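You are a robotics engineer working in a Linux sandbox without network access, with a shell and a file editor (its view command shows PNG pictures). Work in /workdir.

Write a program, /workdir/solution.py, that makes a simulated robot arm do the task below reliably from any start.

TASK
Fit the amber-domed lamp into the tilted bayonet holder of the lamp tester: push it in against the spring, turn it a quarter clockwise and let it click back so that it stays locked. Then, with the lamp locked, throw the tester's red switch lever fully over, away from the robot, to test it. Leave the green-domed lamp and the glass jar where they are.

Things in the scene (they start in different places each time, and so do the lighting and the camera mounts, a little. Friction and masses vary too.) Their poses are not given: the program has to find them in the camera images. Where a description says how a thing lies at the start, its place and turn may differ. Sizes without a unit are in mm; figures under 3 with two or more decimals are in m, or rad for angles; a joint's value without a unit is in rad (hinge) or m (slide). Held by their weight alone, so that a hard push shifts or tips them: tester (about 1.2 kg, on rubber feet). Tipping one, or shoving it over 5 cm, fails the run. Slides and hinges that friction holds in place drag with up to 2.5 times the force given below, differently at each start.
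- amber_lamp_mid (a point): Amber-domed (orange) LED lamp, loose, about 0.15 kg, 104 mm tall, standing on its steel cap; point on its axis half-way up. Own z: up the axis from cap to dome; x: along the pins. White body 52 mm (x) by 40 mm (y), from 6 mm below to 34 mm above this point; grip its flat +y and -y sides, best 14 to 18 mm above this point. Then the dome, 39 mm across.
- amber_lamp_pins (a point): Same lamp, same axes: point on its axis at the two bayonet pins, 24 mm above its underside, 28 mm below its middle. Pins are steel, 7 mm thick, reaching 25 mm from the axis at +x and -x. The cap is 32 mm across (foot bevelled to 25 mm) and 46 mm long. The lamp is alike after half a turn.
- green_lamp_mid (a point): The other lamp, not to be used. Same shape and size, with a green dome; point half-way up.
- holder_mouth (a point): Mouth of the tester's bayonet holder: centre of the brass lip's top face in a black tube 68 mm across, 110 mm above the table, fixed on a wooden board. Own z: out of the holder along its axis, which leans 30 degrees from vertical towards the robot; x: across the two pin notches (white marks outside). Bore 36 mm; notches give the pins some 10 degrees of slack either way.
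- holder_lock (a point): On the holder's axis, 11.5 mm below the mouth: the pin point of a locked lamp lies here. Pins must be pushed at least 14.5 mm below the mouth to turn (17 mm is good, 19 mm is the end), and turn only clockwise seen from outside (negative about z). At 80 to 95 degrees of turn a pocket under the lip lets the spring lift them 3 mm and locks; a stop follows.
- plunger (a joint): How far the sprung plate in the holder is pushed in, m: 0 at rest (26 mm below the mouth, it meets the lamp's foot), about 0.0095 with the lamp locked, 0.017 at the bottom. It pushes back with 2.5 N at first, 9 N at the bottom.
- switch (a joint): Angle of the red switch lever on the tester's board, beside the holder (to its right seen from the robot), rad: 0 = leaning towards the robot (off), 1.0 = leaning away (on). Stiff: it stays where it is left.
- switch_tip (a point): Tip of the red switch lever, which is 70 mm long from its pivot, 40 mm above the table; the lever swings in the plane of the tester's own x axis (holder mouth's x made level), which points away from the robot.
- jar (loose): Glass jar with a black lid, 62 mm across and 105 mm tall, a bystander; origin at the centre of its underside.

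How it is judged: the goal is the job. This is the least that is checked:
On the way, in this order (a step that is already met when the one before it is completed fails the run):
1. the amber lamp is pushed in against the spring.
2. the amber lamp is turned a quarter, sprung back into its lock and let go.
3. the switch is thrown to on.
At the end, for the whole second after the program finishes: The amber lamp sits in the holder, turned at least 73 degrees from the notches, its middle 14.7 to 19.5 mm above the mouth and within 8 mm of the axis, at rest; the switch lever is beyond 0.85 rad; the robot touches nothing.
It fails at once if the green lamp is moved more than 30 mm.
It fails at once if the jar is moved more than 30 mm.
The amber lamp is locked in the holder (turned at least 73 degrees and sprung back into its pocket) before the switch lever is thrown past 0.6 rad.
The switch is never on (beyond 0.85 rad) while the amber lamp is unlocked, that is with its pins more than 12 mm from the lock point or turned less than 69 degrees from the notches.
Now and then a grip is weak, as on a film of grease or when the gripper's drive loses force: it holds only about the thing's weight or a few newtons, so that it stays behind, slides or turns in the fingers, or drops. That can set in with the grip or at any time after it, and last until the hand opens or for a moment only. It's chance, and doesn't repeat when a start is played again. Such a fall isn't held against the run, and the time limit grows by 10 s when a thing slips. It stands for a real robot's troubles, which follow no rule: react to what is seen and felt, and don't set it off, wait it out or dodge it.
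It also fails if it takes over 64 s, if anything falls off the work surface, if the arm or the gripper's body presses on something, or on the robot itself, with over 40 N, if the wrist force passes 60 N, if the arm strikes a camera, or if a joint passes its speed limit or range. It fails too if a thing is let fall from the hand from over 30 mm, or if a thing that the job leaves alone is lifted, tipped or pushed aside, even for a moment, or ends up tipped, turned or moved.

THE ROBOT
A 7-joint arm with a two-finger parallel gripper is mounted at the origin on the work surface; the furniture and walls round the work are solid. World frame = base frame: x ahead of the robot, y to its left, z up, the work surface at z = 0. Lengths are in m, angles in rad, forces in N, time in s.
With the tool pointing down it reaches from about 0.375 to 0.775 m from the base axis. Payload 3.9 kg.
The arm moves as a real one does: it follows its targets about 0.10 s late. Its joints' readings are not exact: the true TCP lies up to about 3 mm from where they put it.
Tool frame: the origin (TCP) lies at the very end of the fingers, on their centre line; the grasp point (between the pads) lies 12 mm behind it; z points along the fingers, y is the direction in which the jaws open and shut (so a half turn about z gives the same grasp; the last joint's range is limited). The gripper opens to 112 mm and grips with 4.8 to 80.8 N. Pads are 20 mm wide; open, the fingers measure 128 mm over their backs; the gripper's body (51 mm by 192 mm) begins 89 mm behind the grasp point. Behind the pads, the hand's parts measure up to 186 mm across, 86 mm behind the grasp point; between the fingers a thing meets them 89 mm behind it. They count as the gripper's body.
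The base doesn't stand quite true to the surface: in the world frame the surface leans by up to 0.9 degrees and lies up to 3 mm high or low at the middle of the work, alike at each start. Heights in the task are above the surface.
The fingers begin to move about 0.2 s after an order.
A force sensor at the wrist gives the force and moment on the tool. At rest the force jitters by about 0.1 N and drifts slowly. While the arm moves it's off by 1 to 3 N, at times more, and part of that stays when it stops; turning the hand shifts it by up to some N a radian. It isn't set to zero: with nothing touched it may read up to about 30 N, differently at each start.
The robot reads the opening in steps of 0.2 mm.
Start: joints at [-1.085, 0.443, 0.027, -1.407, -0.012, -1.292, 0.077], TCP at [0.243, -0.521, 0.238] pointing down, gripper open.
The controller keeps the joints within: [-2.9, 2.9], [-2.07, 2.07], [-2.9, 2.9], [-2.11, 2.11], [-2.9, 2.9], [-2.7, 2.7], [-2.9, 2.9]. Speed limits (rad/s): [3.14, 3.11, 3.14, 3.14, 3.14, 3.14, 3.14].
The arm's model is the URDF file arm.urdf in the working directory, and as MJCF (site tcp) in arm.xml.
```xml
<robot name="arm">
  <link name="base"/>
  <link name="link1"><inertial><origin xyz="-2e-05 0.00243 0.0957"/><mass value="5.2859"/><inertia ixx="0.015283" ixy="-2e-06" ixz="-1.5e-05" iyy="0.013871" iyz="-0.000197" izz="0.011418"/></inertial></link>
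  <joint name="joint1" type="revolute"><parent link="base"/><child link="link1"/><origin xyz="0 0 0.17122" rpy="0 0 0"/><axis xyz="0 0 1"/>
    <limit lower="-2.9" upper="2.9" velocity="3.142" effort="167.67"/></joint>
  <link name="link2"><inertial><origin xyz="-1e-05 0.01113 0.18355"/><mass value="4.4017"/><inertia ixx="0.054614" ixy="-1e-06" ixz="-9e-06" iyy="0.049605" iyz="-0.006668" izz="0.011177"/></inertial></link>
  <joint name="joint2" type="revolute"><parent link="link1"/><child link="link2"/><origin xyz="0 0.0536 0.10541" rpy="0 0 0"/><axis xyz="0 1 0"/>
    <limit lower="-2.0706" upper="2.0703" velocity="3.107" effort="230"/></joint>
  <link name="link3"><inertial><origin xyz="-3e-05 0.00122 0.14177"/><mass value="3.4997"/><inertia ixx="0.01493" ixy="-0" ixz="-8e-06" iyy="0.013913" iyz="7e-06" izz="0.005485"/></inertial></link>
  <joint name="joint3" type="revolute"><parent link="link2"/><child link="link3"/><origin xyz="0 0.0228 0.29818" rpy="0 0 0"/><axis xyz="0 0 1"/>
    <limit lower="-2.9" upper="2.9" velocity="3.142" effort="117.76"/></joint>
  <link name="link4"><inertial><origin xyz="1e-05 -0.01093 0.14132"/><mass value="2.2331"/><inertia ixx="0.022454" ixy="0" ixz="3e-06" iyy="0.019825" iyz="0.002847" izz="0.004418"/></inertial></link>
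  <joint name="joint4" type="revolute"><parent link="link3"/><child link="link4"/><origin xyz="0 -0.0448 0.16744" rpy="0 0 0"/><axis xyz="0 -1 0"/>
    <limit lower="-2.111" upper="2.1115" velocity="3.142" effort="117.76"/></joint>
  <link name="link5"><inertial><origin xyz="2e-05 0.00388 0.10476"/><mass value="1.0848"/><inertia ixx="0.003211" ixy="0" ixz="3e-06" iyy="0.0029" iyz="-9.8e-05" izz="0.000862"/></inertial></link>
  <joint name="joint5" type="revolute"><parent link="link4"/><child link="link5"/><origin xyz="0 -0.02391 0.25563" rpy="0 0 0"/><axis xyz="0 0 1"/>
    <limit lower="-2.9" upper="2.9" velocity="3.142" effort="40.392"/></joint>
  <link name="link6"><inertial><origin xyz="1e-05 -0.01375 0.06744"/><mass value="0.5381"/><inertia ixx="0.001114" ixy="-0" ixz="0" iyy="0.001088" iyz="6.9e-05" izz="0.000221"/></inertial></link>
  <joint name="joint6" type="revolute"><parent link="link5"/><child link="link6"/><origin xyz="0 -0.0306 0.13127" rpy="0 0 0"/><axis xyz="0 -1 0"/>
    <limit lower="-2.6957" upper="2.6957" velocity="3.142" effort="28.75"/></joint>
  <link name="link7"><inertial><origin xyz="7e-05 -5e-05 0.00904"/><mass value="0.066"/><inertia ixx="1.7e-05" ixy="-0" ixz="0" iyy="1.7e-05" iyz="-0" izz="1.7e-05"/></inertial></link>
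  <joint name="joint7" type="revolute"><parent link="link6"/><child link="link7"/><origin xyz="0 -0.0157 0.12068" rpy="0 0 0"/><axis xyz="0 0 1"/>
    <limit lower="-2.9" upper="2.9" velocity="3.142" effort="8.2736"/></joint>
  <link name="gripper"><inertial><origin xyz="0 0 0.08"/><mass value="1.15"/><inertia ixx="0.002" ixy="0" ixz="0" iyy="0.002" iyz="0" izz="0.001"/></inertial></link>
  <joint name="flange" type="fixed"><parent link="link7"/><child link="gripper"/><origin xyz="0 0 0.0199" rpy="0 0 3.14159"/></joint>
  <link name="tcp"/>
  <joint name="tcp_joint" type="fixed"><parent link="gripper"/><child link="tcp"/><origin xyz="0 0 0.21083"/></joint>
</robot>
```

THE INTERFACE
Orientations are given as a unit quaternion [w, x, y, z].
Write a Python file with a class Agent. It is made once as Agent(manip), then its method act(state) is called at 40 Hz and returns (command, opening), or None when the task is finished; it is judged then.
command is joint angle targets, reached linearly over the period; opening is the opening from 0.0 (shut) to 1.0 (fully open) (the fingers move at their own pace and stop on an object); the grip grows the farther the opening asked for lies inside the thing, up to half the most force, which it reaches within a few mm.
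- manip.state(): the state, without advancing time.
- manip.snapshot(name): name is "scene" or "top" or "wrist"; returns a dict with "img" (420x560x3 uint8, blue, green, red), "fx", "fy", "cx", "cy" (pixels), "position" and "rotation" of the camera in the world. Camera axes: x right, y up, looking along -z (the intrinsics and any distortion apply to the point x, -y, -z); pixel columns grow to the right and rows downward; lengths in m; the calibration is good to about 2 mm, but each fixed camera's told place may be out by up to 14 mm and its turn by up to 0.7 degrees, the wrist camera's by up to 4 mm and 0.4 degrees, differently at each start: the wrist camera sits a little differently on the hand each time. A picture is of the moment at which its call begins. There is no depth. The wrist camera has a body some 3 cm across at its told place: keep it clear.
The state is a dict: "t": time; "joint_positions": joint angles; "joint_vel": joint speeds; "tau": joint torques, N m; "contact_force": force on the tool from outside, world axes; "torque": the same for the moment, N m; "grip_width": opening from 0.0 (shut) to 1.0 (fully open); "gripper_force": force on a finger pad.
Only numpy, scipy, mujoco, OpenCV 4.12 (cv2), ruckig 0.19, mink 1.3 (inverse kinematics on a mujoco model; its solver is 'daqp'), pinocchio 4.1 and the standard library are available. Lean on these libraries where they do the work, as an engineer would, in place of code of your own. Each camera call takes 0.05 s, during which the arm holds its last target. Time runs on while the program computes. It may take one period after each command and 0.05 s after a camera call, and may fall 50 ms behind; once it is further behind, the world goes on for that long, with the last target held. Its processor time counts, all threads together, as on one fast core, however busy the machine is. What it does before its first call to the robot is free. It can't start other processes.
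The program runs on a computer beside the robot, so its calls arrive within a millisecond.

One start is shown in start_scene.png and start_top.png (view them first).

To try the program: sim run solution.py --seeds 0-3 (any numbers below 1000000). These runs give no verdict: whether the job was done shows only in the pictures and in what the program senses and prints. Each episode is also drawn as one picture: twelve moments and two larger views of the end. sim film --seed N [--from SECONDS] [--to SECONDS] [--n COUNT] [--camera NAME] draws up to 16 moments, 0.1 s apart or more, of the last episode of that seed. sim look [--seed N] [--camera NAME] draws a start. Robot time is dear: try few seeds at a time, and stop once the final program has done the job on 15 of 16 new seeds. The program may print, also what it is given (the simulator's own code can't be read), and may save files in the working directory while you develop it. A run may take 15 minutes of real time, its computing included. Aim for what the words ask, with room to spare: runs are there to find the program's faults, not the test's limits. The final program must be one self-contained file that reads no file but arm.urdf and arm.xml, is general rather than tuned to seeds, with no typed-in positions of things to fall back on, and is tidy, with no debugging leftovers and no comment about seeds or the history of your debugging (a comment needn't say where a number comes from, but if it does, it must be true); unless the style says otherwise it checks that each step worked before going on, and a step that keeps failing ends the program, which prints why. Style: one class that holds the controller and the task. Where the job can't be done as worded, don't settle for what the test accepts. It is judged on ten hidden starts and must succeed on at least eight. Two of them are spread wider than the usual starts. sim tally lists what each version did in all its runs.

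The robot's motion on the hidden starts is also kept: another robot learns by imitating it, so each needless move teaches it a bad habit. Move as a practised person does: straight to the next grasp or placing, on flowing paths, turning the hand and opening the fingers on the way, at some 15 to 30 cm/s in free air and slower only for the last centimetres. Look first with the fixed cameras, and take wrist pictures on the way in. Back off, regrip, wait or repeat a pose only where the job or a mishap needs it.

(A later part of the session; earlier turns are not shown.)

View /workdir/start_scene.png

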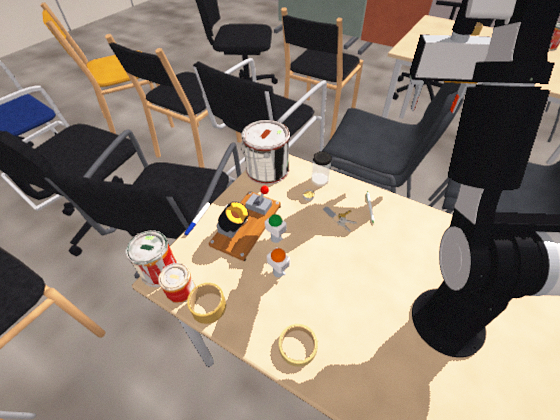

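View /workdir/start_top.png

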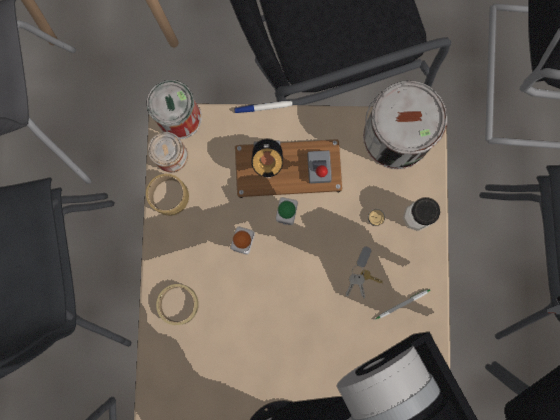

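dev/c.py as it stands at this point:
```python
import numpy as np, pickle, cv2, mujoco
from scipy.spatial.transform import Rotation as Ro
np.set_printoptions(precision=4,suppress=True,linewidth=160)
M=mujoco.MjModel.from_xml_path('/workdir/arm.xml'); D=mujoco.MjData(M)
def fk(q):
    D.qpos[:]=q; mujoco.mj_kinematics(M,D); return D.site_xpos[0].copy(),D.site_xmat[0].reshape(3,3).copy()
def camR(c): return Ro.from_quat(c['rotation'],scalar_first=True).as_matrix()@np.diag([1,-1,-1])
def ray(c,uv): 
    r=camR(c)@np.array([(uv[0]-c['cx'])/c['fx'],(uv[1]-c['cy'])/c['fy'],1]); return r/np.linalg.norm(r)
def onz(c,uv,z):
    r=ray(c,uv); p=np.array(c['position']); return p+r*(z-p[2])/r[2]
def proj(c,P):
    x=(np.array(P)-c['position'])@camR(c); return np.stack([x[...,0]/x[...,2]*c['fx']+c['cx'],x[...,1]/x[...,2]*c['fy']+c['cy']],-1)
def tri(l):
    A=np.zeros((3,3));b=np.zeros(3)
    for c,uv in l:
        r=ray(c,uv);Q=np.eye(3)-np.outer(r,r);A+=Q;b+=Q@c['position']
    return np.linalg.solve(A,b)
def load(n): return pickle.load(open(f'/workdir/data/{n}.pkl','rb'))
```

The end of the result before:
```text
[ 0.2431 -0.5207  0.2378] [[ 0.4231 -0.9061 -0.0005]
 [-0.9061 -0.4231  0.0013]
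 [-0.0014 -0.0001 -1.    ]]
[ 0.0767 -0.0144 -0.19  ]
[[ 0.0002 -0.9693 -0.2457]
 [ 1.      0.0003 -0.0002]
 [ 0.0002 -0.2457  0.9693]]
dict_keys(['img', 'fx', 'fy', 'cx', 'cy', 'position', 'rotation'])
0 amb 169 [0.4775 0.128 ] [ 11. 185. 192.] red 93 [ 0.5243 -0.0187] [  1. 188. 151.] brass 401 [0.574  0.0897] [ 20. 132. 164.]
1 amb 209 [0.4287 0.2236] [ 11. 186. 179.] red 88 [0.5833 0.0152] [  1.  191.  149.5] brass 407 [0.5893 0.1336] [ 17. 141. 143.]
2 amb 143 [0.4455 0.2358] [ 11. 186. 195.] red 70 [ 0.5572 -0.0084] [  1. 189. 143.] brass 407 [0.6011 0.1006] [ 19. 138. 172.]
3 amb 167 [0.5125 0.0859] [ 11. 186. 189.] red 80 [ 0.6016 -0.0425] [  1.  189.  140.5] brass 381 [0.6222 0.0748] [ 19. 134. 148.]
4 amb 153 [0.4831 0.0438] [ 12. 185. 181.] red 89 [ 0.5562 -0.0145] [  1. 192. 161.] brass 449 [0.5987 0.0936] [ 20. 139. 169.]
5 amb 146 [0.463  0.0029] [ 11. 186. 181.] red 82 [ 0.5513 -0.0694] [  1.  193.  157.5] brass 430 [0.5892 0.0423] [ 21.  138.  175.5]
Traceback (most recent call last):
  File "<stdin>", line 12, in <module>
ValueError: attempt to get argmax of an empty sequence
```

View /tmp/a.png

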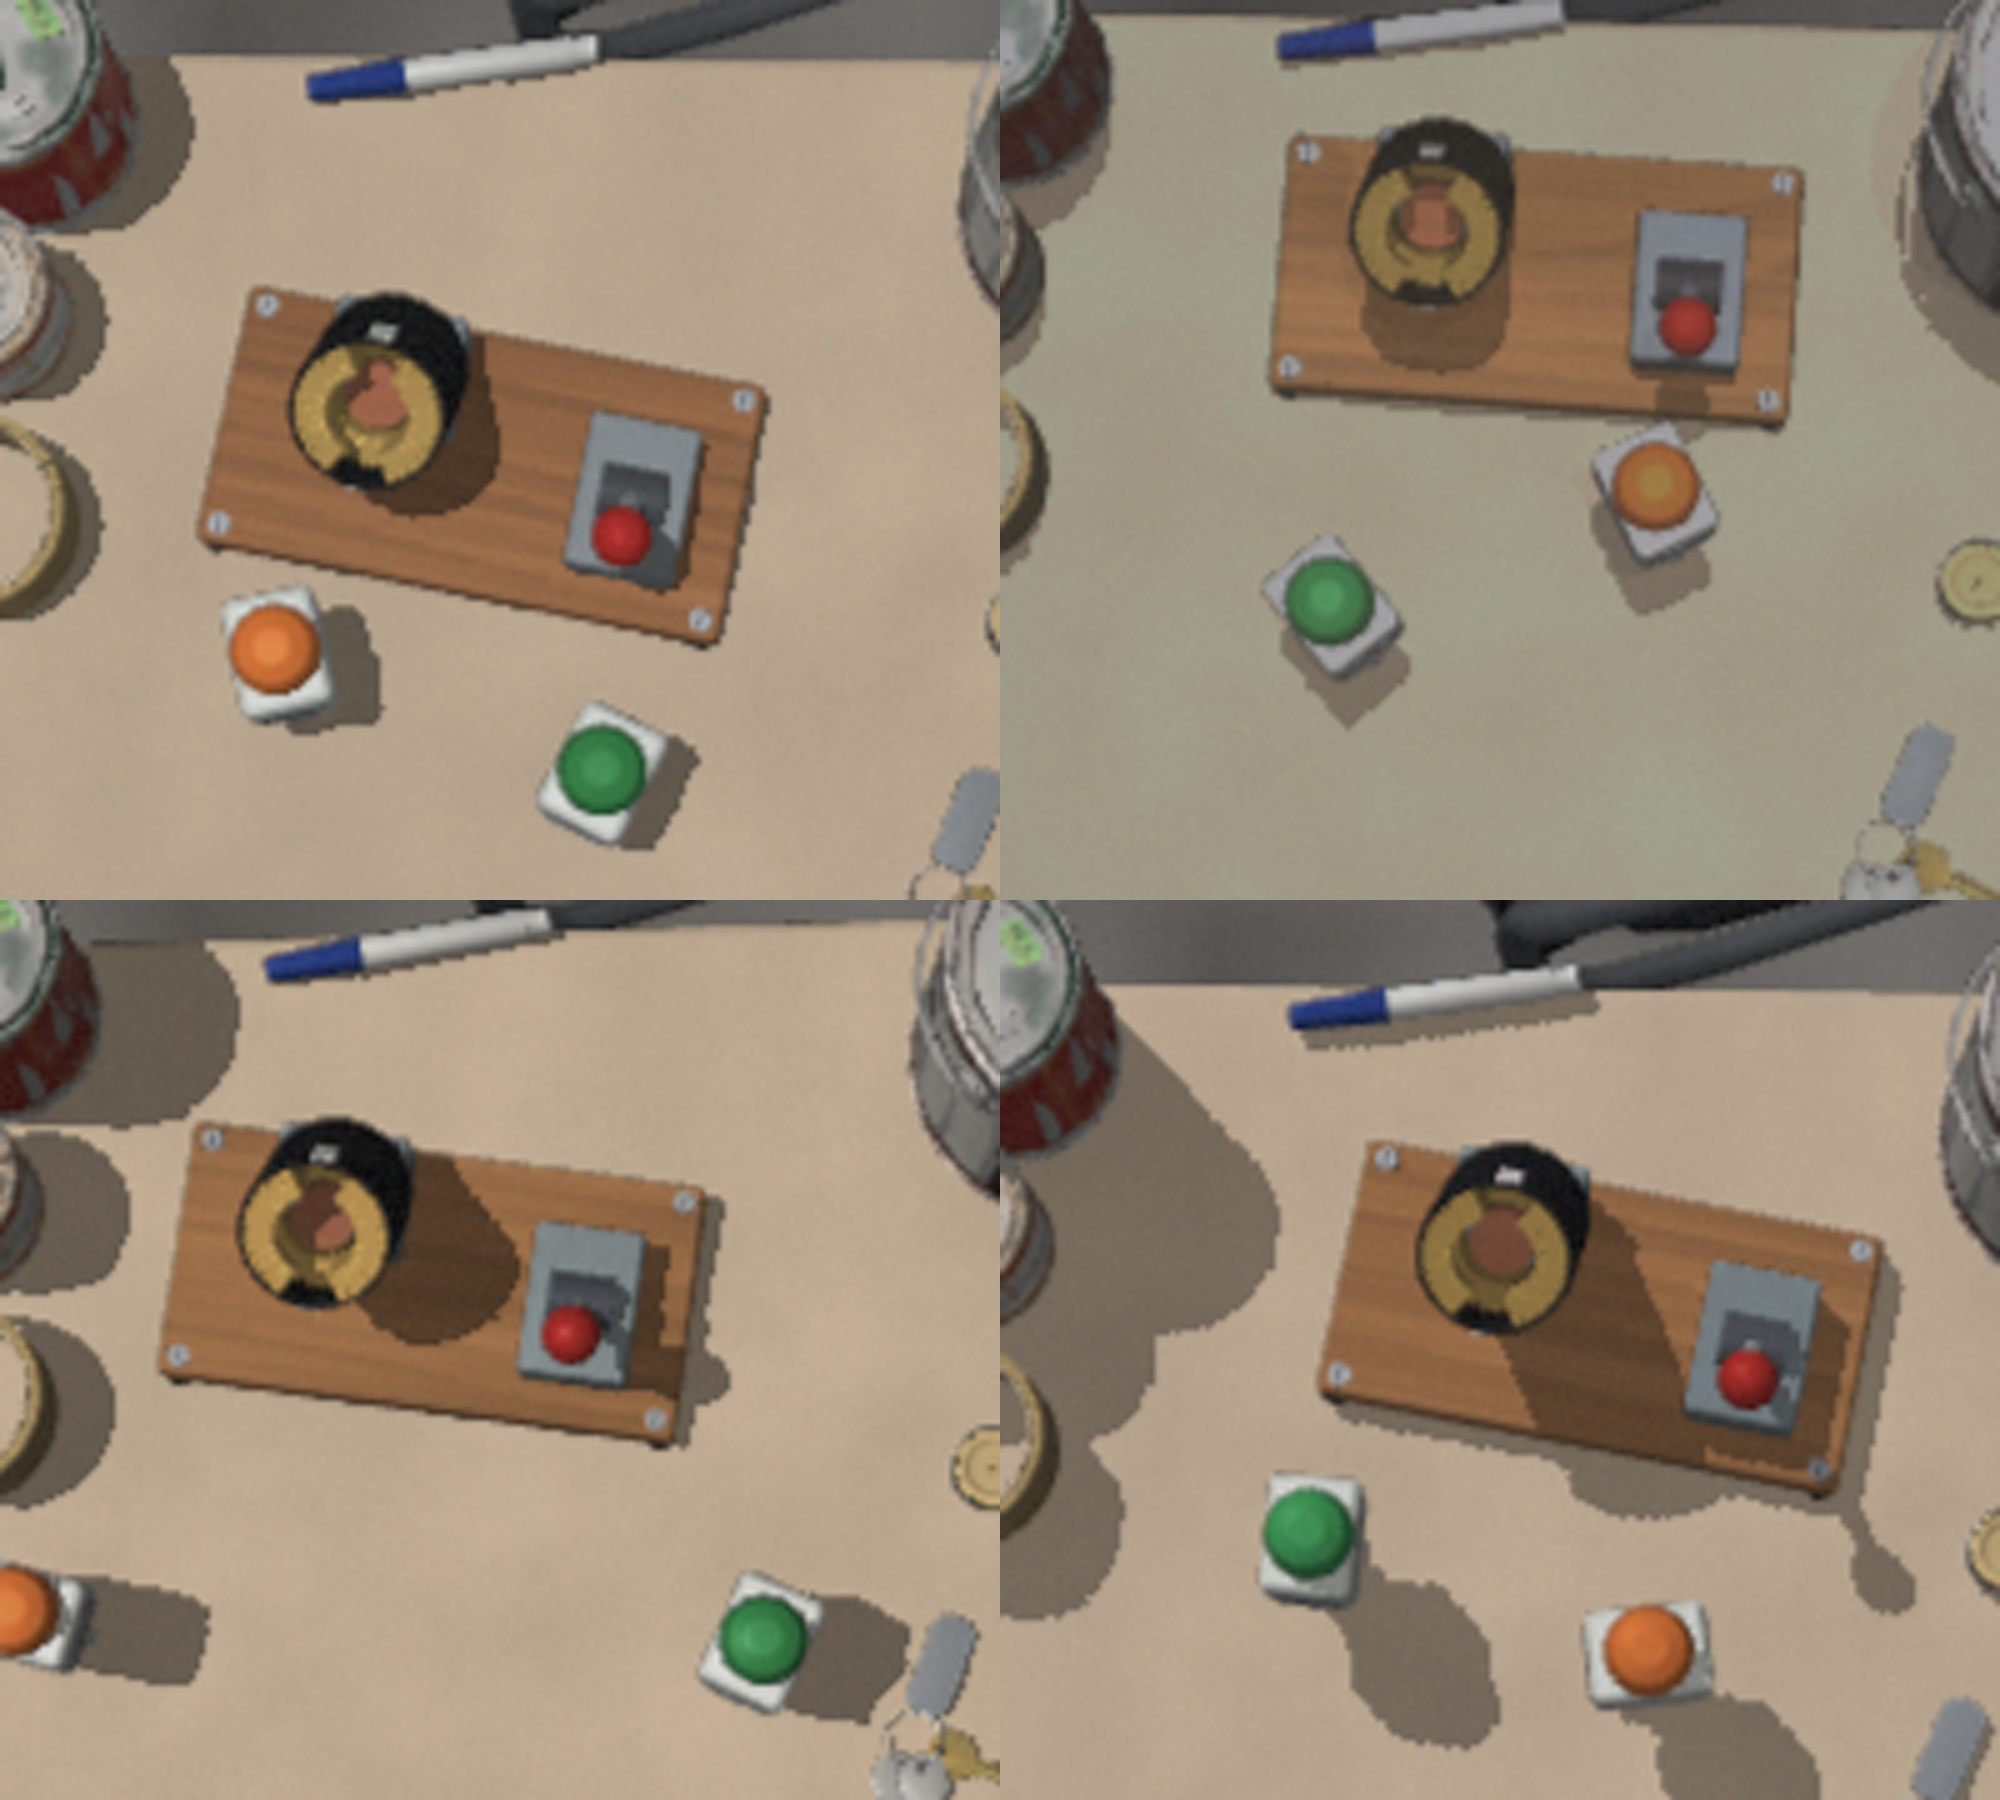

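```bash
cd /workdir; cat > dev/probe1.py <<'E'
import numpy as np, pickle, cv2, mujoco, mink, ruckig, time
from scipy.spatial.transform import Rotation as Ro
def rz(a): return Ro.from_rotvec([0,0,a]).as_matrix()
def ry(a): return Ro.from_rotvec([0,a,0]).as_matrix()
DOWN=np.diag([1.,-1,-1])
class Agent:
    def __init__(s,m):
        s.m=m; s.model=mujoco.MjModel.from_xml_path('arm.xml'); s.cfg=mink.Configuration(s.model)
        s.task=mink.FrameTask('tcp','site',1.0,0.3); s.post=mink.PostureTask(s.model,[0,0,.01,0,0,0,0]); s.post.set_target(np.zeros(7))
        s.lim=[mink.ConfigurationLimit(s.model)]
        s.g=s.run(); s.open=1.; s.log=[]; s.pics=[]
    def act(s,st):
        s.st=st
        try: next(s.g)
        except StopIteration:
            pickle.dump(dict(pics=s.pics,log=s.log),open(f'/workdir/data/p1_{s.key}.pkl','wb')); return None
        s.task.set_target(mink.SE3.from_rotation_and_translation(mink.SO3.from_matrix(s.R),s.p))
        for _ in range(2): s.cfg.integrate_inplace(mink.solve_ik(s.cfg,[s.task,s.post],.025,'daqp',1e-4,limits=s.lim),.025)
        s.log.append((st,s.cfg.q.copy(),s.p.copy(),s.open))
        return s.cfg.q.copy(),s.open
    def snap(s,n='wrist'):
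        st=s.m.state(); c=s.m.snapshot(n); c['st']=st; c['name']=n; s.pics.append(c); return c
    def go(s,p,R,v=.3,wait=.3,pics=()):
        p0,R0=s.p,s.R; w=Ro.from_matrix(R@R0.T).as_rotvec(); T=max(.5,1.6*np.linalg.norm(p-p0)/v,np.linalg.norm(w)*1.2)
        n=int(T/.025)
        for i in range(1,n+1):
            u=i/n; u=u**3*(10-15*u+6*u*u); s.p=p0+u*(p-p0); s.R=Ro.from_rotvec(u*w).as_matrix()@R0
            if i in [int(f*n) for f in pics]: s.snap()
            yield
        for i in range(int(wait/.025)): yield
    def run(s):
        s.cfg.update(s.st['joint_positions']); T=s.cfg.get_transform_frame_to_world('tcp','site'); s.p=T.translation(); s.R=T.rotation().as_matrix()
        c=s.snap('top'); s.snap(); s.key=int(c['position'][0]*1e7)
        Rc=Ro.from_quat(c['rotation'],scalar_first=True).as_matrix()@DOWN
        b,g,r=cv2.split(c['img'].astype('f4'))
        def find(f,r0,z):
            f=cv2.GaussianBlur(f,(0,0),r0*.6)-cv2.GaussianBlur(f,(0,0),r0*1.2); f[:90]=0; f[:,:195]=0; f[:,380:]=0
            u,v=cv2.minMaxLoc(f)[3]; d=Rc@[(u-c['cx'])/c['fx'],(v-c['cy'])/c['fy'],1]; return c['position']+d*(z-c['position'][2])/d[2]
        a=find(np.minimum(r-g,2*(g-b)),9,.09); k=find(r-g-2*abs(g-b),6,.1); print(a,k)
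        h=k+[.03,.06,0]
        V=np.array
        yield from s.go(V([h[0]-.03,h[1],.25]),DOWN); s.snap()
        yield from s.go(V([h[0]-.03,h[1],.19]),rz(1.4)@DOWN,pics=[.5]); s.snap()
        yield from s.go(V([h[0]-.03,h[1],.19]),rz(-1.4)@DOWN); s.snap()
        yield from s.go(V([h[0]-.03,h[1],.19]),rz(-2.6)@DOWN); s.snap()
        yield from s.go(V([h[0]-.06,h[1]+.05,.19]),ry(-.52)@DOWN); s.snap()
        yield from s.go(V([h[0]-.05,h[1]+.05,.17]),ry(-.52)@rz(-1.57)@DOWN); s.snap()
        s.open=.4
        yield from s.go(V([a[0],a[1],.18]),rz(-1.2)@DOWN,pics=[.5]); s.snap()
        s.open=.7
        yield from s.go(V([a[0],a[1],.135]),DOWN); s.snap()
        s.open=0
        yield from s.go(V([a[0]-.02,a[1],.135]),ry(-.7)@DOWN); s.snap()
E
sim run dev/probe1.py --seeds 0; sim run dev/probe1.py --seeds 6; ls data pics; cd dev; python - <<'E'
from c import *
import glob
for k,f in enumerate(sorted(glob.glob('../data/p1_*'))):
    P=[c['img'] for c in pickle.load(open(f,'rb'))['pics'][1:]]
    cv2.imwrite(f'/tmp/w{k}.png',np.vstack([np.hstack(P[i*4:i*4+4]) for i in range(3)]))
E
```

View /tmp/w0.png

View /tmp/w1.png

```text
seed 0: stopped at 17.20 s: joint 3 passed its speed limit (17.2 s)
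  peaks (forces smoothed over 0.04 s; joint_speed as a share of its limit): {'wrist_N': 1.64, 'joint_speed': 1.11}
  printed:
    [0.47885122 0.12967442 0.09      ] [ 0.52418087 -0.01850727  0.1       ]
seed 0 drawn, picture: /workdir/pics/film_15_0.png
1 run
seed 6: stopped at 20.25 s: joint 7 passed its speed limit (20.25 s)
  peaks (forces smoothed over 0.04 s; joint_speed as a share of its limit): {'wrist_N': 1.83, 'joint_speed': 1.11}
  printed:
    [ 0.52121028 -0.0576632   0.09      ] [ 0.59237999 -0.06865345  0.1       ]
seed 6 drawn, picture: /workdir/pics/film_16_6.png
1 run
data:
start0.pkl
start1.pkl
start10.pkl
start11.pkl
start12.pkl
start13.pkl
start2.pkl
start3.pkl
start4.pkl
start5.pkl
start6.pkl
start7.pkl
start8.pkl
start9.pkl

pics:
film_15_0.png
film_16_6.png
look_1.png
look_2.png
```

```text
The path /tmp/w0.png does not exist. Please provide a valid path.
```

```text
The path /tmp/w1.png does not exist. Please provide a valid path.
```

```bash
cd /workdir; cat > dev/fake.py <<'E'
import sys; sys.path.insert(0,'/workdir/dev')
from c import *
class Fake:
    def __init__(s,n): s.d=load(f'start{n}'); s.st=dict(s.d['st'])
    def state(s): return s.st
    def snapshot(s,n): return dict(s.d[n])
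if __name__=='__main__':
  import probe1
  for seed in (0,6):
    m=Fake(seed); a=probe1.Agent(m); Q=[]
    while (r:=a.act(m.st)) is not None: Q.append(r[0])
    Q=np.array(Q); V=np.abs(np.diff(Q,axis=0))*40
    for i in range(0,len(V),25): print(i/40,Q[i],V[i:i+25].max().round(2))
E
python dev/fake.py; rm data/p1_*
```

View /workdir/pics/film_15_0.png

```text
[0.4789 0.1297 0.09  ] [ 0.5242 -0.0185  0.1   ]
0.0 [-1.0745  0.4465  0.0116 -1.4046 -0.0051 -1.2919  0.0713] 0.27
0.625 [-1.0173  0.406   0.0007 -1.4652 -0.0001 -1.2717  0.0567] 0.61
1.25 [-0.7635  0.2602  0.0035 -1.6638 -0.0007 -1.2187  0.0514] 0.78
1.875 [-0.3049  0.1898  0.0062 -1.7428 -0.001  -1.2095  0.1274] 0.74
2.5 [ 0.0458  0.2788  0.0036 -1.6183 -0.0009 -1.2447  0.1625] 0.34
3.125 [ 0.1503  0.3375  0.0004 -1.5339 -0.0001 -1.2701  0.1529] 0.14
3.75 [ 0.1522  0.3391  0.0003 -1.5327 -0.0001 -1.2698  0.1438] 1.54
4.375 [ 0.149   0.356   0.0048 -1.5777 -0.0018 -1.2079 -0.4483] 1.57
5.0 [ 0.151   0.3835  0.002  -1.6276 -0.0008 -1.1305 -1.1991] 0.44
5.625 [ 0.1525  0.3858 -0.     -1.6302  0.     -1.1256 -1.2472] 0.67
6.25 [ 0.1542  0.3863 -0.0024 -1.6297  0.001  -1.1256 -1.0663] 1.42
6.875 [ 0.1563  0.3868 -0.0052 -1.6291  0.0022 -1.1257 -0.3822] 1.57
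7.5 [ 0.1566  0.3869 -0.0055 -1.629   0.0023 -1.1257  0.5737] 1.48
8.125 [ 0.1548  0.3864 -0.0031 -1.6295  0.0013 -1.1257  1.3138] 0.78
8.75 [ 0.1527  0.3859 -0.0002 -1.6301  0.0001 -1.1256  1.5501] 0.33
9.375 [ 0.1532  0.386  -0.001  -1.63    0.0004 -1.1256  1.5787] 1.58
10.0 [ 0.1566  0.3869 -0.0057 -1.629   0.0024 -1.1257  2.3251] 1.48
10.625 [ 0.1525  0.3858 -0.     -1.6302  0.     -1.1256  2.7525] 0.16
11.25 [ 0.1602  0.3836  0.0005 -1.6348 -0.0112 -1.1219  2.7294] 0.71
11.875 [ 0.2558  0.3463  0.0022 -1.7146 -0.1475 -1.0522  2.4477] 0.99
12.5 [ 0.4009  0.2287  0.0019 -1.9614 -0.4114 -0.8076  1.8966] 1.77
13.125 [ 0.7952  0.1957 -0.4082 -2.111  -0.4144 -0.4794  1.1139] 1.51
13.75 [ 0.9859  0.2314 -0.6495 -2.111  -0.1363 -0.3671  0.5111] 0.24
14.375 [ 0.9879  0.2318 -0.6533 -2.111  -0.1255 -0.3647  0.4906] 1.31
15.0 [ 0.9729  0.2498 -0.6472 -2.111  -0.0976 -0.3467  0.9241] 1.48
15.625 [ 0.9408  0.2823 -0.6302 -2.111  -0.0473 -0.3138  1.766 ] 0.94
16.25 [ 0.9325  0.2898 -0.6251 -2.111  -0.036  -0.3062  1.9708] 4.63
16.875 [ 0.3302  0.2441  0.0097 -1.8904 -0.0496 -0.8455  1.6844] 1.64
17.5 [ 0.3423  0.3382  0.     -1.7296 -0.     -1.0738  1.5419] 1.56
18.125 [ 0.338   0.3592  0.0057 -1.7587 -0.0024 -1.0237  1.0037] 1.58
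18.75 [ 0.3416  0.3893  0.0011 -1.7885 -0.0005 -0.9637  0.3499] 1.29
19.375 [ 0.3716  0.3331 -0.0055 -1.8853 -0.041  -0.8394  0.3925] 10.1
20.0 [ 1.7009  0.487  -1.1118 -2.111   1.4581  0.0075 -0.9128] 17.8
[ 0.5212 -0.0577  0.09  ] [ 0.5924 -0.0687  0.1   ]
0.0 [-1.0745  0.4465  0.0116 -1.4046 -0.0051 -1.2919  0.0713] 0.27
0.625 [-1.0122  0.4131  0.0009 -1.4545 -0.0002 -1.2754  0.0595] 0.61
1.25 [-0.7459  0.3052  0.0037 -1.6023 -0.0009 -1.2351  0.0583] 0.71
1.875 [-0.3201  0.2984  0.0055 -1.6001 -0.0014 -1.2436  0.0939] 0.64
2.5 [-0.0292  0.4187  0.0031 -1.4179 -0.0012 -1.3052  0.074 ] 0.28
3.125 [ 0.0497  0.4782  0.0003 -1.3238 -0.0001 -1.3397  0.051 ] 0.25
3.75 [ 0.0502  0.4791  0.0007 -1.3244 -0.0003 -1.3381  0.0311] 1.56
4.375 [ 0.047   0.4945  0.0057 -1.3754 -0.0028 -1.2716 -0.6276] 1.57
5.0 [ 0.0495  0.5165  0.0017 -1.4215 -0.0009 -1.2037 -1.3212] 0.31
5.625 [ 0.0507  0.5177 -0.0001 -1.4228  0.     -1.201  -1.348 ] 0.74
6.25 [ 0.0525  0.5183 -0.0029 -1.4222  0.0016 -1.2011 -1.1325] 1.46
6.875 [ 0.0545  0.5189 -0.006  -1.4215  0.0032 -1.2012 -0.4121] 1.57
7.5 [ 0.0545  0.5189 -0.0061 -1.4215  0.0032 -1.2012  0.5448] 1.44
8.125 [ 0.0527  0.5183 -0.0032 -1.4221  0.0017 -1.2011  1.2496] 0.71
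8.75 [ 0.0507  0.5177 -0.0002 -1.4228  0.0001 -1.201   1.4498] 0.48
9.375 [ 0.0518  0.5181 -0.0018 -1.4224  0.0009 -1.2011  1.4988] 1.58
10.0 [ 0.0545  0.5189 -0.0061 -1.4215  0.0032 -1.2012  2.2959] 1.4
10.625 [ 0.0506  0.5177 -0.     -1.4228  0.     -1.201   2.6506] 0.22
11.25 [ 0.0602  0.5133  0.0006 -1.4318 -0.0151 -1.1932  2.615 ] 0.81
11.875 [ 0.1489  0.4582  0.002  -1.5474 -0.1551 -1.0846  2.279 ] 1.12
12.5 [ 0.2551  0.3187  0.0026 -1.84   -0.3864 -0.7717  1.6587] 1.24
13.125 [ 0.2324  0.2059  0.0054 -2.0586 -0.4313 -0.4553  0.9062] 1.19
13.75 [ 0.2003  0.1819  0.0015 -2.0892 -0.2815 -0.3735  0.4447] 0.15
14.375 [ 0.2013  0.1821 -0.0005 -2.089  -0.2759 -0.3721  0.4398] 1.48
15.0 [ 0.2069  0.2003 -0.0091 -2.089  -0.2812 -0.3537  0.9728] 1.6
15.625 [ 0.2025  0.2276 -0.0081 -2.0921 -0.3015 -0.3239  1.8589] 0.9
16.25 [ 0.1947  0.2315 -0.     -2.0946 -0.3123 -0.3181  2.037 ] 2.46
16.875 [-0.0114  0.341   0.0045 -1.7351  0.0188 -0.9571  1.2587] 1.32
17.5 [-0.0367  0.3926  0.0002 -1.6491 -0.0001 -1.0999  1.1599] 1.58
18.125 [-0.0412  0.4153  0.0063 -1.6817 -0.003  -1.0446  0.5464] 1.57
18.75 [-0.0369  0.441   0.0006 -1.7073 -0.0003 -0.9933 -0.0346] 1.74
19.375 [-0.0377  0.3468 -0.004  -1.866   0.0105 -0.7821 -0.0482] 8.8
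20.0 [ 0.6822  0.6896 -1.1895 -2.111   1.7083 -0.7404 -1.6064] 0.0
```

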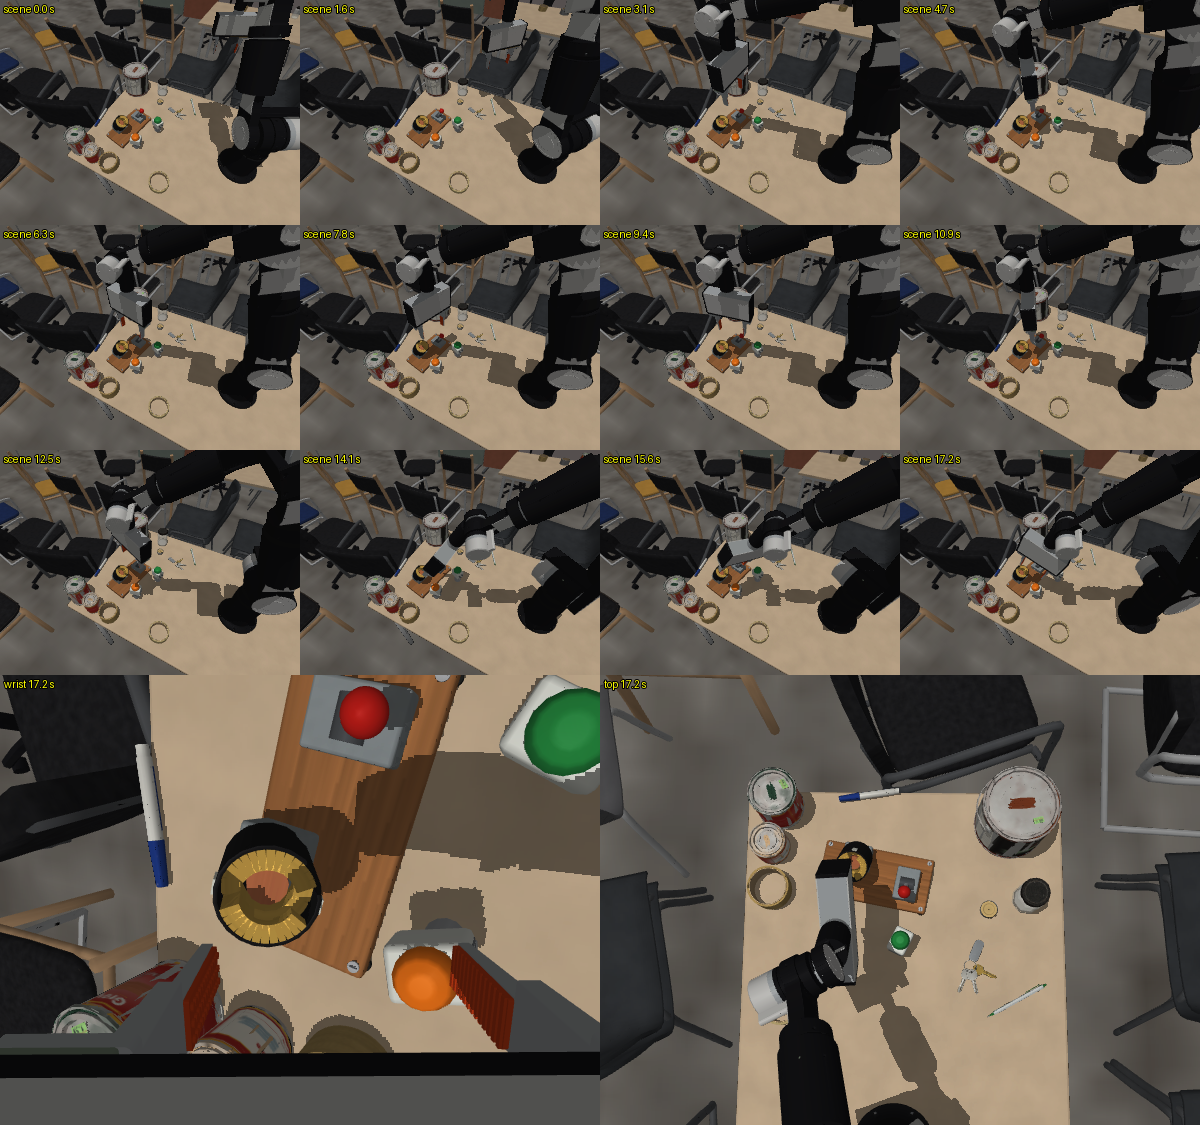

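```bash
cd /workdir/dev; cat > reach.py <<'E'
from c import *
from scipy.optimize import least_squares
def rz(a): return Ro.from_rotvec([0,0,a]).as_matrix()
def ry(a): return Ro.from_rotvec([0,a,0]).as_matrix()
DOWN=np.diag([1.,-1,-1])
def ik(p,R,q3,q0):
    def f(x):
        a,B=fk(np.insert(x,2,q3)); return np.r_[a-p,.3*Ro.from_matrix(B@R.T).as_rotvec()]
    r=least_squares(f,np.delete(q0,2)); return np.insert(r.x,2,q3),r.cost
if __name__=='__main__':
  for s in range(14):
    d=load(f'start{s}'); out=[]
    for cam in ('top',):
        c=d[cam]; b,g,r=cv2.split(c['img'].astype('f4'))
        def find(f,r0,z):
            f=cv2.GaussianBlur(f,(0,0),r0*.6)-cv2.GaussianBlur(f,(0,0),r0*1.2); f[:115]=0; f[:,:195]=0; f[:,360:]=0; f[290:]=0
            return onz(c,cv2.minMaxLoc(f)[3],z)
        a=find(np.minimum(r-g,2*(g-b)),9,.09); k=find(r-g-2*abs(g-b),6,.1); h=find(np.minimum(g-b,200)-abs(r-g)*.7,18,.11)
        print(s,a,k,h,np.degrees(np.arctan2((k-h)[0],-(k-h)[1])).round(1),np.linalg.norm(k-h).round(4))
  for mx,my,yaw in ((.574,.09,-.2),(.58,.04,0),(.56,.04,0),(.56,.08,.25),(.54,.05,0)):
    print(mx,my,yaw)
    H=rz(yaw)@ry(-np.pi/6)
    for d in (.015,.07):
      for q3 in (-1.2,-.8,-.4,0,.4,.8,1.2):
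        q,e=ik(np.array([mx,my,.11])+d*H[:,2],H@DOWN,q3,np.array([-q3*.8,.3,0,-2,q3*.5,-.4,0.]))
        print('  ',d,q,e<1e-9)
E
python reach.py
```

```text
0 [0.4789 0.1297 0.09  ] [ 0.5242 -0.0185  0.1   ] [0.5675 0.0888 0.11  ] -22.0 0.1162
1 [ 0.6025 -0.0176  0.09  ] [0.5837 0.0145 0.1   ] [0.6766 0.0486 0.11  ] -69.8 0.0995
2 [0.621  0.0131 0.09  ] [ 0.5581 -0.0072  0.1   ] [0.5971 0.1061 0.11  ] -19.0 0.1202
3 [0.5138 0.0872 0.09  ] [ 0.6026 -0.0411  0.1   ] [0.6169 0.0726 0.11  ] -7.2 0.1151
4 [0.4818 0.0447 0.09  ] [ 0.5565 -0.0145  0.1   ] [0.6668 0.013  0.11  ] -76.0 0.1141
5 [0.4643 0.0025 0.09  ] [ 0.5524 -0.0684  0.1   ] [ 0.673  -0.1041  0.11  ] -106.5 0.1262
6 [ 0.5212 -0.0577  0.09  ] [ 0.5924 -0.0687  0.1   ] [ 0.6872 -0.1248  0.11  ] -120.6 0.1107
7 [0.5529 0.1539 0.09  ] [ 0.5346 -0.109   0.1   ] [0.5653 0.0021 0.11  ] -15.5 0.1157
8 [ 0.4286 -0.0637  0.09  ] [ 0.6015 -0.0628  0.1   ] [ 0.6897 -0.0004  0.11  ] -54.7 0.1085
9 [0.5315 0.0852 0.09  ] [ 0.6364 -0.0159  0.1   ] [ 0.697  -0.1198  0.11  ] -149.7 0.1207
10 [0.5219 0.1146 0.09  ] [ 0.5737 -0.0816  0.1   ] [0.6099 0.0274 0.11  ] -18.4 0.1152
11 [ 0.4238 -0.0397  0.09  ] [ 0.5376 -0.0807  0.1   ] [0.5771 0.0274 0.11  ] -20.1 0.1154
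12 [0.3879 0.1779 0.09  ] [ 0.4751 -0.0336  0.1   ] [0.5058 0.0758 0.11  ] -15.7 0.1141
13 [0.4036 0.1809 0.09  ] [0.5954 0.0017 0.1   ] [0.6327 0.1156 0.11  ] -18.1 0.1203
0.574 0.09 -0.2
   0.015 [ 1.0952  0.9357 -1.2    -1.828   1.2142 -0.6281 -0.4249] True
   0.015 [ 0.9759  0.6413 -0.8    -1.9088  0.5195 -0.3296  0.1321] True
   0.015 [ 0.7097  0.4439 -0.4    -2.0676 -0.4786 -0.2428  1.0245] True
   0.015 [ 0.3522  0.3361  0.     -2.1724 -0.9977 -0.3174  1.4642] True
   0.015 [ 0.0036  0.2876  0.4    -2.2484 -1.1859 -0.4126  1.6273] True
   0.015 [-0.3237  0.2809  0.8    -2.3111 -1.2702 -0.516   1.7228] True
   0.015 [-0.6179  0.3323  1.2    -2.357  -1.3133 -0.6593  1.7947] True
   0.07 [ 1.2004  0.7847 -1.2    -1.8558  0.9313 -0.592  -0.1893] True
   0.07 [ 1.0675  0.4885 -0.8    -1.9604  0.1441 -0.3833  0.4864] True
   0.07 [ 0.7685  0.3091 -0.4    -2.0755 -0.4781 -0.3827  1.0217] True
   0.07 [ 0.4113  0.213   0.     -2.1623 -0.754  -0.4325  1.2516] True
   0.07 [ 0.0514  0.1561  0.4    -2.2386 -0.8785 -0.4768  1.3722] True
   0.07 [-0.2966  0.1206  0.8    -2.3034 -0.9336 -0.5145  1.4582] True
   0.07 [-0.6283  0.1037  1.2    -2.3521 -0.9561 -0.5542  1.5354] True
0.58 0.04 0
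   0.015 [ 0.8951  0.888  -1.2    -1.8587  1.4244 -0.7423 -0.9757] True
   0.015 [ 0.7548  0.5947 -0.8    -1.9065  0.9703 -0.4059 -0.6741] True
   0.015 [ 0.5168  0.419  -0.4    -2.0186  0.293  -0.2245 -0.0787] True
   0.015 [ 0.1778  0.3121  0.     -2.1794 -0.589  -0.1599  0.7374] True
   0.015 [-0.1999  0.2602  0.4    -2.2839 -1.0947 -0.2036  1.1991] True
   0.015 [-0.5414  0.2498  0.8    -2.3509 -1.275  -0.2882  1.3842] True
   0.015 [-0.8436  0.2919  1.2    -2.3973 -1.3466 -0.4156  1.4853] True
   0.07 [ 0.9853  0.7193 -1.2    -1.8844  1.1756 -0.672  -0.7923] True
   0.07 [ 0.8405  0.4366 -0.8    -1.9548  0.5989 -0.4009 -0.3276] True
   0.07 [ 0.559   0.273  -0.4    -2.0657  0.0185 -0.3085  0.1839] True
   0.07 [ 0.2042  0.1785  0.     -2.1696 -0.3546 -0.2964  0.5178] True
   0.07 [-0.1627  0.1185  0.4    -2.2568 -0.5497 -0.3033  0.7105] True
   0.07 [-0.5199  0.0743  0.8    -2.3279 -0.6448 -0.3103  0.8381] True
   0.07 [-0.8646  0.0358  1.2    -2.38   -0.6791 -0.3128  0.9317] True
0.56 0.04 0
   0.015 [ 0.9254  0.8539 -1.2    -1.9093  1.4223 -0.7144 -0.9947] True
   0.015 [ 0.7807  0.5578 -0.8    -1.9581  0.9576 -0.3754 -0.6689] True
   0.015 [ 0.5362  0.3844 -0.4    -2.076   0.2381 -0.1978 -0.02  ] True
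   0.015 [ 0.1787  0.2787  0.     -2.2408 -0.7033 -0.1379  0.8538] True
   0.015 [-0.206   0.2262  0.4    -2.3378 -1.1644 -0.183   1.275 ] True
   0.015 [-0.5499  0.2096  0.8    -2.4023 -1.3127 -0.2576  1.4369] True
   0.015 [-0.8572  0.2358  1.2    -2.448  -1.3628 -0.3638  1.5284] True
   0.07 [ 1.0288  0.6743 -1.2    -1.9339  1.1432 -0.6306 -0.7754] True
   0.07 [ 0.879   0.3907 -0.8    -2.0106  0.5233 -0.3682 -0.2528] True
   0.07 [ 0.5811  0.2316 -0.4    -2.1227 -0.059  -0.2922  0.2663] True
   0.07 [ 0.2143  0.1406  0.     -2.2207 -0.3855 -0.2868  0.5575] True
   0.07 [-0.1583  0.0793  0.4    -2.3028 -0.5326 -0.2912  0.7081] True
   0.07 [-0.5193  0.0276  0.8    -2.3693 -0.5754 -0.2898  0.791 ] True
   0.07 [-0.87   -0.0321  1.2    -2.4142 -0.5213 -0.2764  0.8074] True
0.56 0.08 0.25
   0.015 [ 0.8999  0.855  -1.2    -1.8944  1.4917 -0.8409 -1.2725] True
   0.015 [ 0.7456  0.5589 -0.8    -1.9333  1.132  -0.4965 -1.0652] True
   0.015 [ 0.4944  0.3886 -0.4    -2.0135  0.6905 -0.3048 -0.7041] True
   0.015 [ 0.1897  0.2886  0.     -2.1335  0.1531 -0.1989 -0.2024] True
   0.015 [-0.1612  0.2314  0.4    -2.2729 -0.4773 -0.1463  0.4102] True
   0.015 [-0.5317  0.2135  0.8    -2.3777 -1.0133 -0.1598  0.9367] True
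   0.015 [-0.8577  0.2444  1.2    -2.4332 -1.252  -0.2503  1.1976] True
   0.07 [ 0.9768  0.6756 -1.2    -1.9144  1.2608 -0.7601 -1.1158] True
   0.07 [ 0.8166  0.3955 -0.8    -1.9691  0.8083 -0.4765 -0.7722] True
   0.07 [ 0.5316  0.2416 -0.4    -2.0568  0.39   -0.3612 -0.4139] True
   0.07 [ 0.1859  0.1512  0.     -2.1512  0.1026 -0.3181 -0.1531] True
   0.07 [-0.1756  0.0897  0.4    -2.2373 -0.0569 -0.2986  0.0136] True
   0.07 [-0.5324  0.0392  0.8    -2.3077 -0.1177 -0.2846  0.1138] True
   0.07 [-0.8832 -0.0153  1.2    -2.3541 -0.0785 -0.2713  0.1406] True
0.54 0.05 0
   0.015 [ 0.9837  0.8214 -1.2    -1.9562  1.4085 -0.674  -0.9766] True
   0.015 [ 0.8371  0.5236 -0.8    -2.0083  0.9116 -0.3351 -0.6034] True
   0.015 [ 0.5851  0.3516 -0.4    -2.1409  0.087  -0.1641  0.1603] True
   0.015 [ 0.1965  0.2466  0.     -2.3039 -0.913  -0.1237  1.08  ] True
   0.015 [-0.1871  0.194   0.4    -2.3878 -1.2554 -0.1767  1.3924] True
   0.015 [-0.5309  0.1711  0.8    -2.4497 -1.3574 -0.242   1.5179] True
   0.015 [-0.8424  0.1812  1.2    -2.4947 -1.3829 -0.3269  1.5962] True
   0.07 [ 1.105   0.6308 -1.2    -1.981   1.0872 -0.5774 -0.7064] True
   0.07 [ 0.9513  0.3461 -0.8    -2.0693  0.3885 -0.3308 -0.09  ] True
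   0.07 [ 0.6317  0.1915 -0.4    -2.1821 -0.1951 -0.2796  0.4313] True
   0.07 [ 0.2522  0.1043  0.     -2.2721 -0.4619 -0.2838  0.6654] True
   0.07 [-0.1258  0.042   0.4    -2.3483 -0.555  -0.2875  0.7671] True
   0.07 [-0.49   -0.0169  0.8    -2.4093 -0.5392 -0.2803  0.7982] True
   0.07 [-0.8464 -0.096   1.2    -2.4439 -0.3769 -0.2591  0.7163] True
```

```bash
cd /workdir; python - <<'E'
s=open('dev/probe1.py').read()
s=s.replace("[0,0,.01,0,0,0,0]","[0,0,.3,0,0,0,0]").replace("        for _ in range(2)","        s.post.set_target(np.array([0,0,s.q3,0,0,0,0.]))\n        for _ in range(2)")
s=s.replace("p0,R0=s.p,s.R;","p0,R0,q0=s.p,s.R,s.q3;").replace("s.p=p0+u*(p-p0);","s.p=p0+u*(p-p0); s.q3=q0+u*(-1.1-q0);").replace("s.open=1.;","s.open=1.; s.q3=.027;")
s=s.replace("rz(1.4)","rz(1.2)").replace("rz(-2.6)","rz(-2.7)").replace("wait=.3","wait=.4").replace("V([a[0]-.02,a[1],.135]),ry(-.7)","V([a[0]+.02,a[1],.135]),ry(.5)")
open('dev/probe1.py','w').write(s)
E
python dev/fake.py | awk '{print $NF}' | sort -n | tail -3; python dev/fake.py | head -36;  rm data/p1_*
```

```text
2.03
2.03
2.18
[0.4789 0.1297 0.09  ] [ 0.5242 -0.0185  0.1   ]
0.0 [-1.0848  0.4436  0.027  -1.4079 -0.0119 -1.2916  0.0768] 0.37
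0.625 [-0.9939  0.4127 -0.0332 -1.458   0.0141 -1.2725  0.0449] 1.07
1.25 [-0.536   0.326  -0.2936 -1.6058  0.0989 -1.2253 -0.0372] 1.26
1.875 [ 0.2113  0.377  -0.6767 -1.6198  0.2471 -1.2327 -0.0879] 1.07
2.5 [ 0.6353  0.6358 -0.9877 -1.4409  0.5331 -1.3491 -0.2649] 0.41
3.125 [ 0.7144  0.7621 -1.0978 -1.3395  0.6698 -1.43   -0.3492] 0.04
3.75 [ 0.7156  0.7647 -1.1    -1.3373  0.6726 -1.4318 -0.3508] 1.63
4.375 [ 0.7197  0.7934 -1.1    -1.3773  0.7024 -1.3874 -0.8784] 1.66
5.0 [ 0.7222  0.8378 -1.1    -1.4259  0.7501 -1.3315 -1.6037] 0.2
5.625 [ 0.7223  0.8386 -1.1    -1.4267  0.751  -1.3306 -1.6159] 0.75
6.25 [ 0.7223  0.8386 -1.1    -1.4267  0.751  -1.3306 -1.4092] 1.5
6.875 [ 0.7223  0.8386 -1.1    -1.4267  0.751  -1.3306 -0.6652] 1.57
7.5 [ 0.7223  0.8386 -1.1    -1.4267  0.751  -1.3306  0.2854] 1.36
8.125 [ 0.7223  0.8386 -1.1    -1.4267  0.751  -1.3306  0.8873] 0.48
8.75 [ 0.7223  0.8386 -1.1    -1.4267  0.751  -1.3306  0.9837] 0.65
9.375 [ 0.7223  0.8386 -1.1    -1.4267  0.751  -1.3306  1.069 ] 1.57
10.0 [ 0.7223  0.8386 -1.1    -1.4267  0.751  -1.3306  1.8997] 1.39
10.625 [ 0.7223  0.8386 -1.1    -1.4267  0.751  -1.3306  2.2837] 0.08
11.25 [ 0.725   0.8383 -1.1    -1.4277  0.7485 -1.3283  2.2759] 0.68
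11.875 [ 0.8128  0.8232 -1.1    -1.4685  0.6745 -1.2473  2.0414] 1.17
12.5 [ 1.0492  0.7451 -1.1    -1.6522  0.5183 -0.9576  1.4413] 1.39
13.125 [ 1.2473  0.599  -1.1    -1.9     0.4667 -0.5907  0.627 ] 1.39
13.75 [ 1.2615  0.5051 -1.1    -1.9889  0.6196 -0.4683 -0.0854] 0.63
14.375 [ 1.2544  0.4934 -1.1    -1.9951  0.6571 -0.4641 -0.207 ] 0.47
15.0 [ 1.2511  0.4974 -1.1    -1.9944  0.6677 -0.4645 -0.1415] 1.37
15.625 [ 1.2191  0.5373 -1.1    -1.9874  0.7704 -0.4699  0.528 ] 1.37
16.25 [ 1.1923  0.5716 -1.1    -1.9816  0.8561 -0.4767  1.1331] 0.32
16.875 [ 1.1908  0.5735 -1.1    -1.9813  0.8609 -0.4772  1.1679] 2.03
17.5 [ 0.9736  0.7726 -1.1    -1.5682  0.7342 -1.2092  0.9789] 0.84
18.125 [ 0.9552  0.7992 -1.1    -1.5268  0.732  -1.2722  0.9561] 1.65
18.75 [ 0.9528  0.8315 -1.1    -1.551   0.7691 -1.2432  0.3862] 1.67
19.375 [ 0.9491  0.8731 -1.1    -1.577   0.8176 -1.2115 -0.3034] 0.64
20.0 [ 0.9344  0.8864 -1.1    -1.5562  0.819  -1.2405 -0.3114] 2.18
20.625 [ 0.6139  1.1989 -1.1    -1.0188  0.8695 -1.8833 -0.2746] 0.0
[ 0.5212 -0.0577  0.09  ] [ 0.5924 -0.0687  0.1   ]
```

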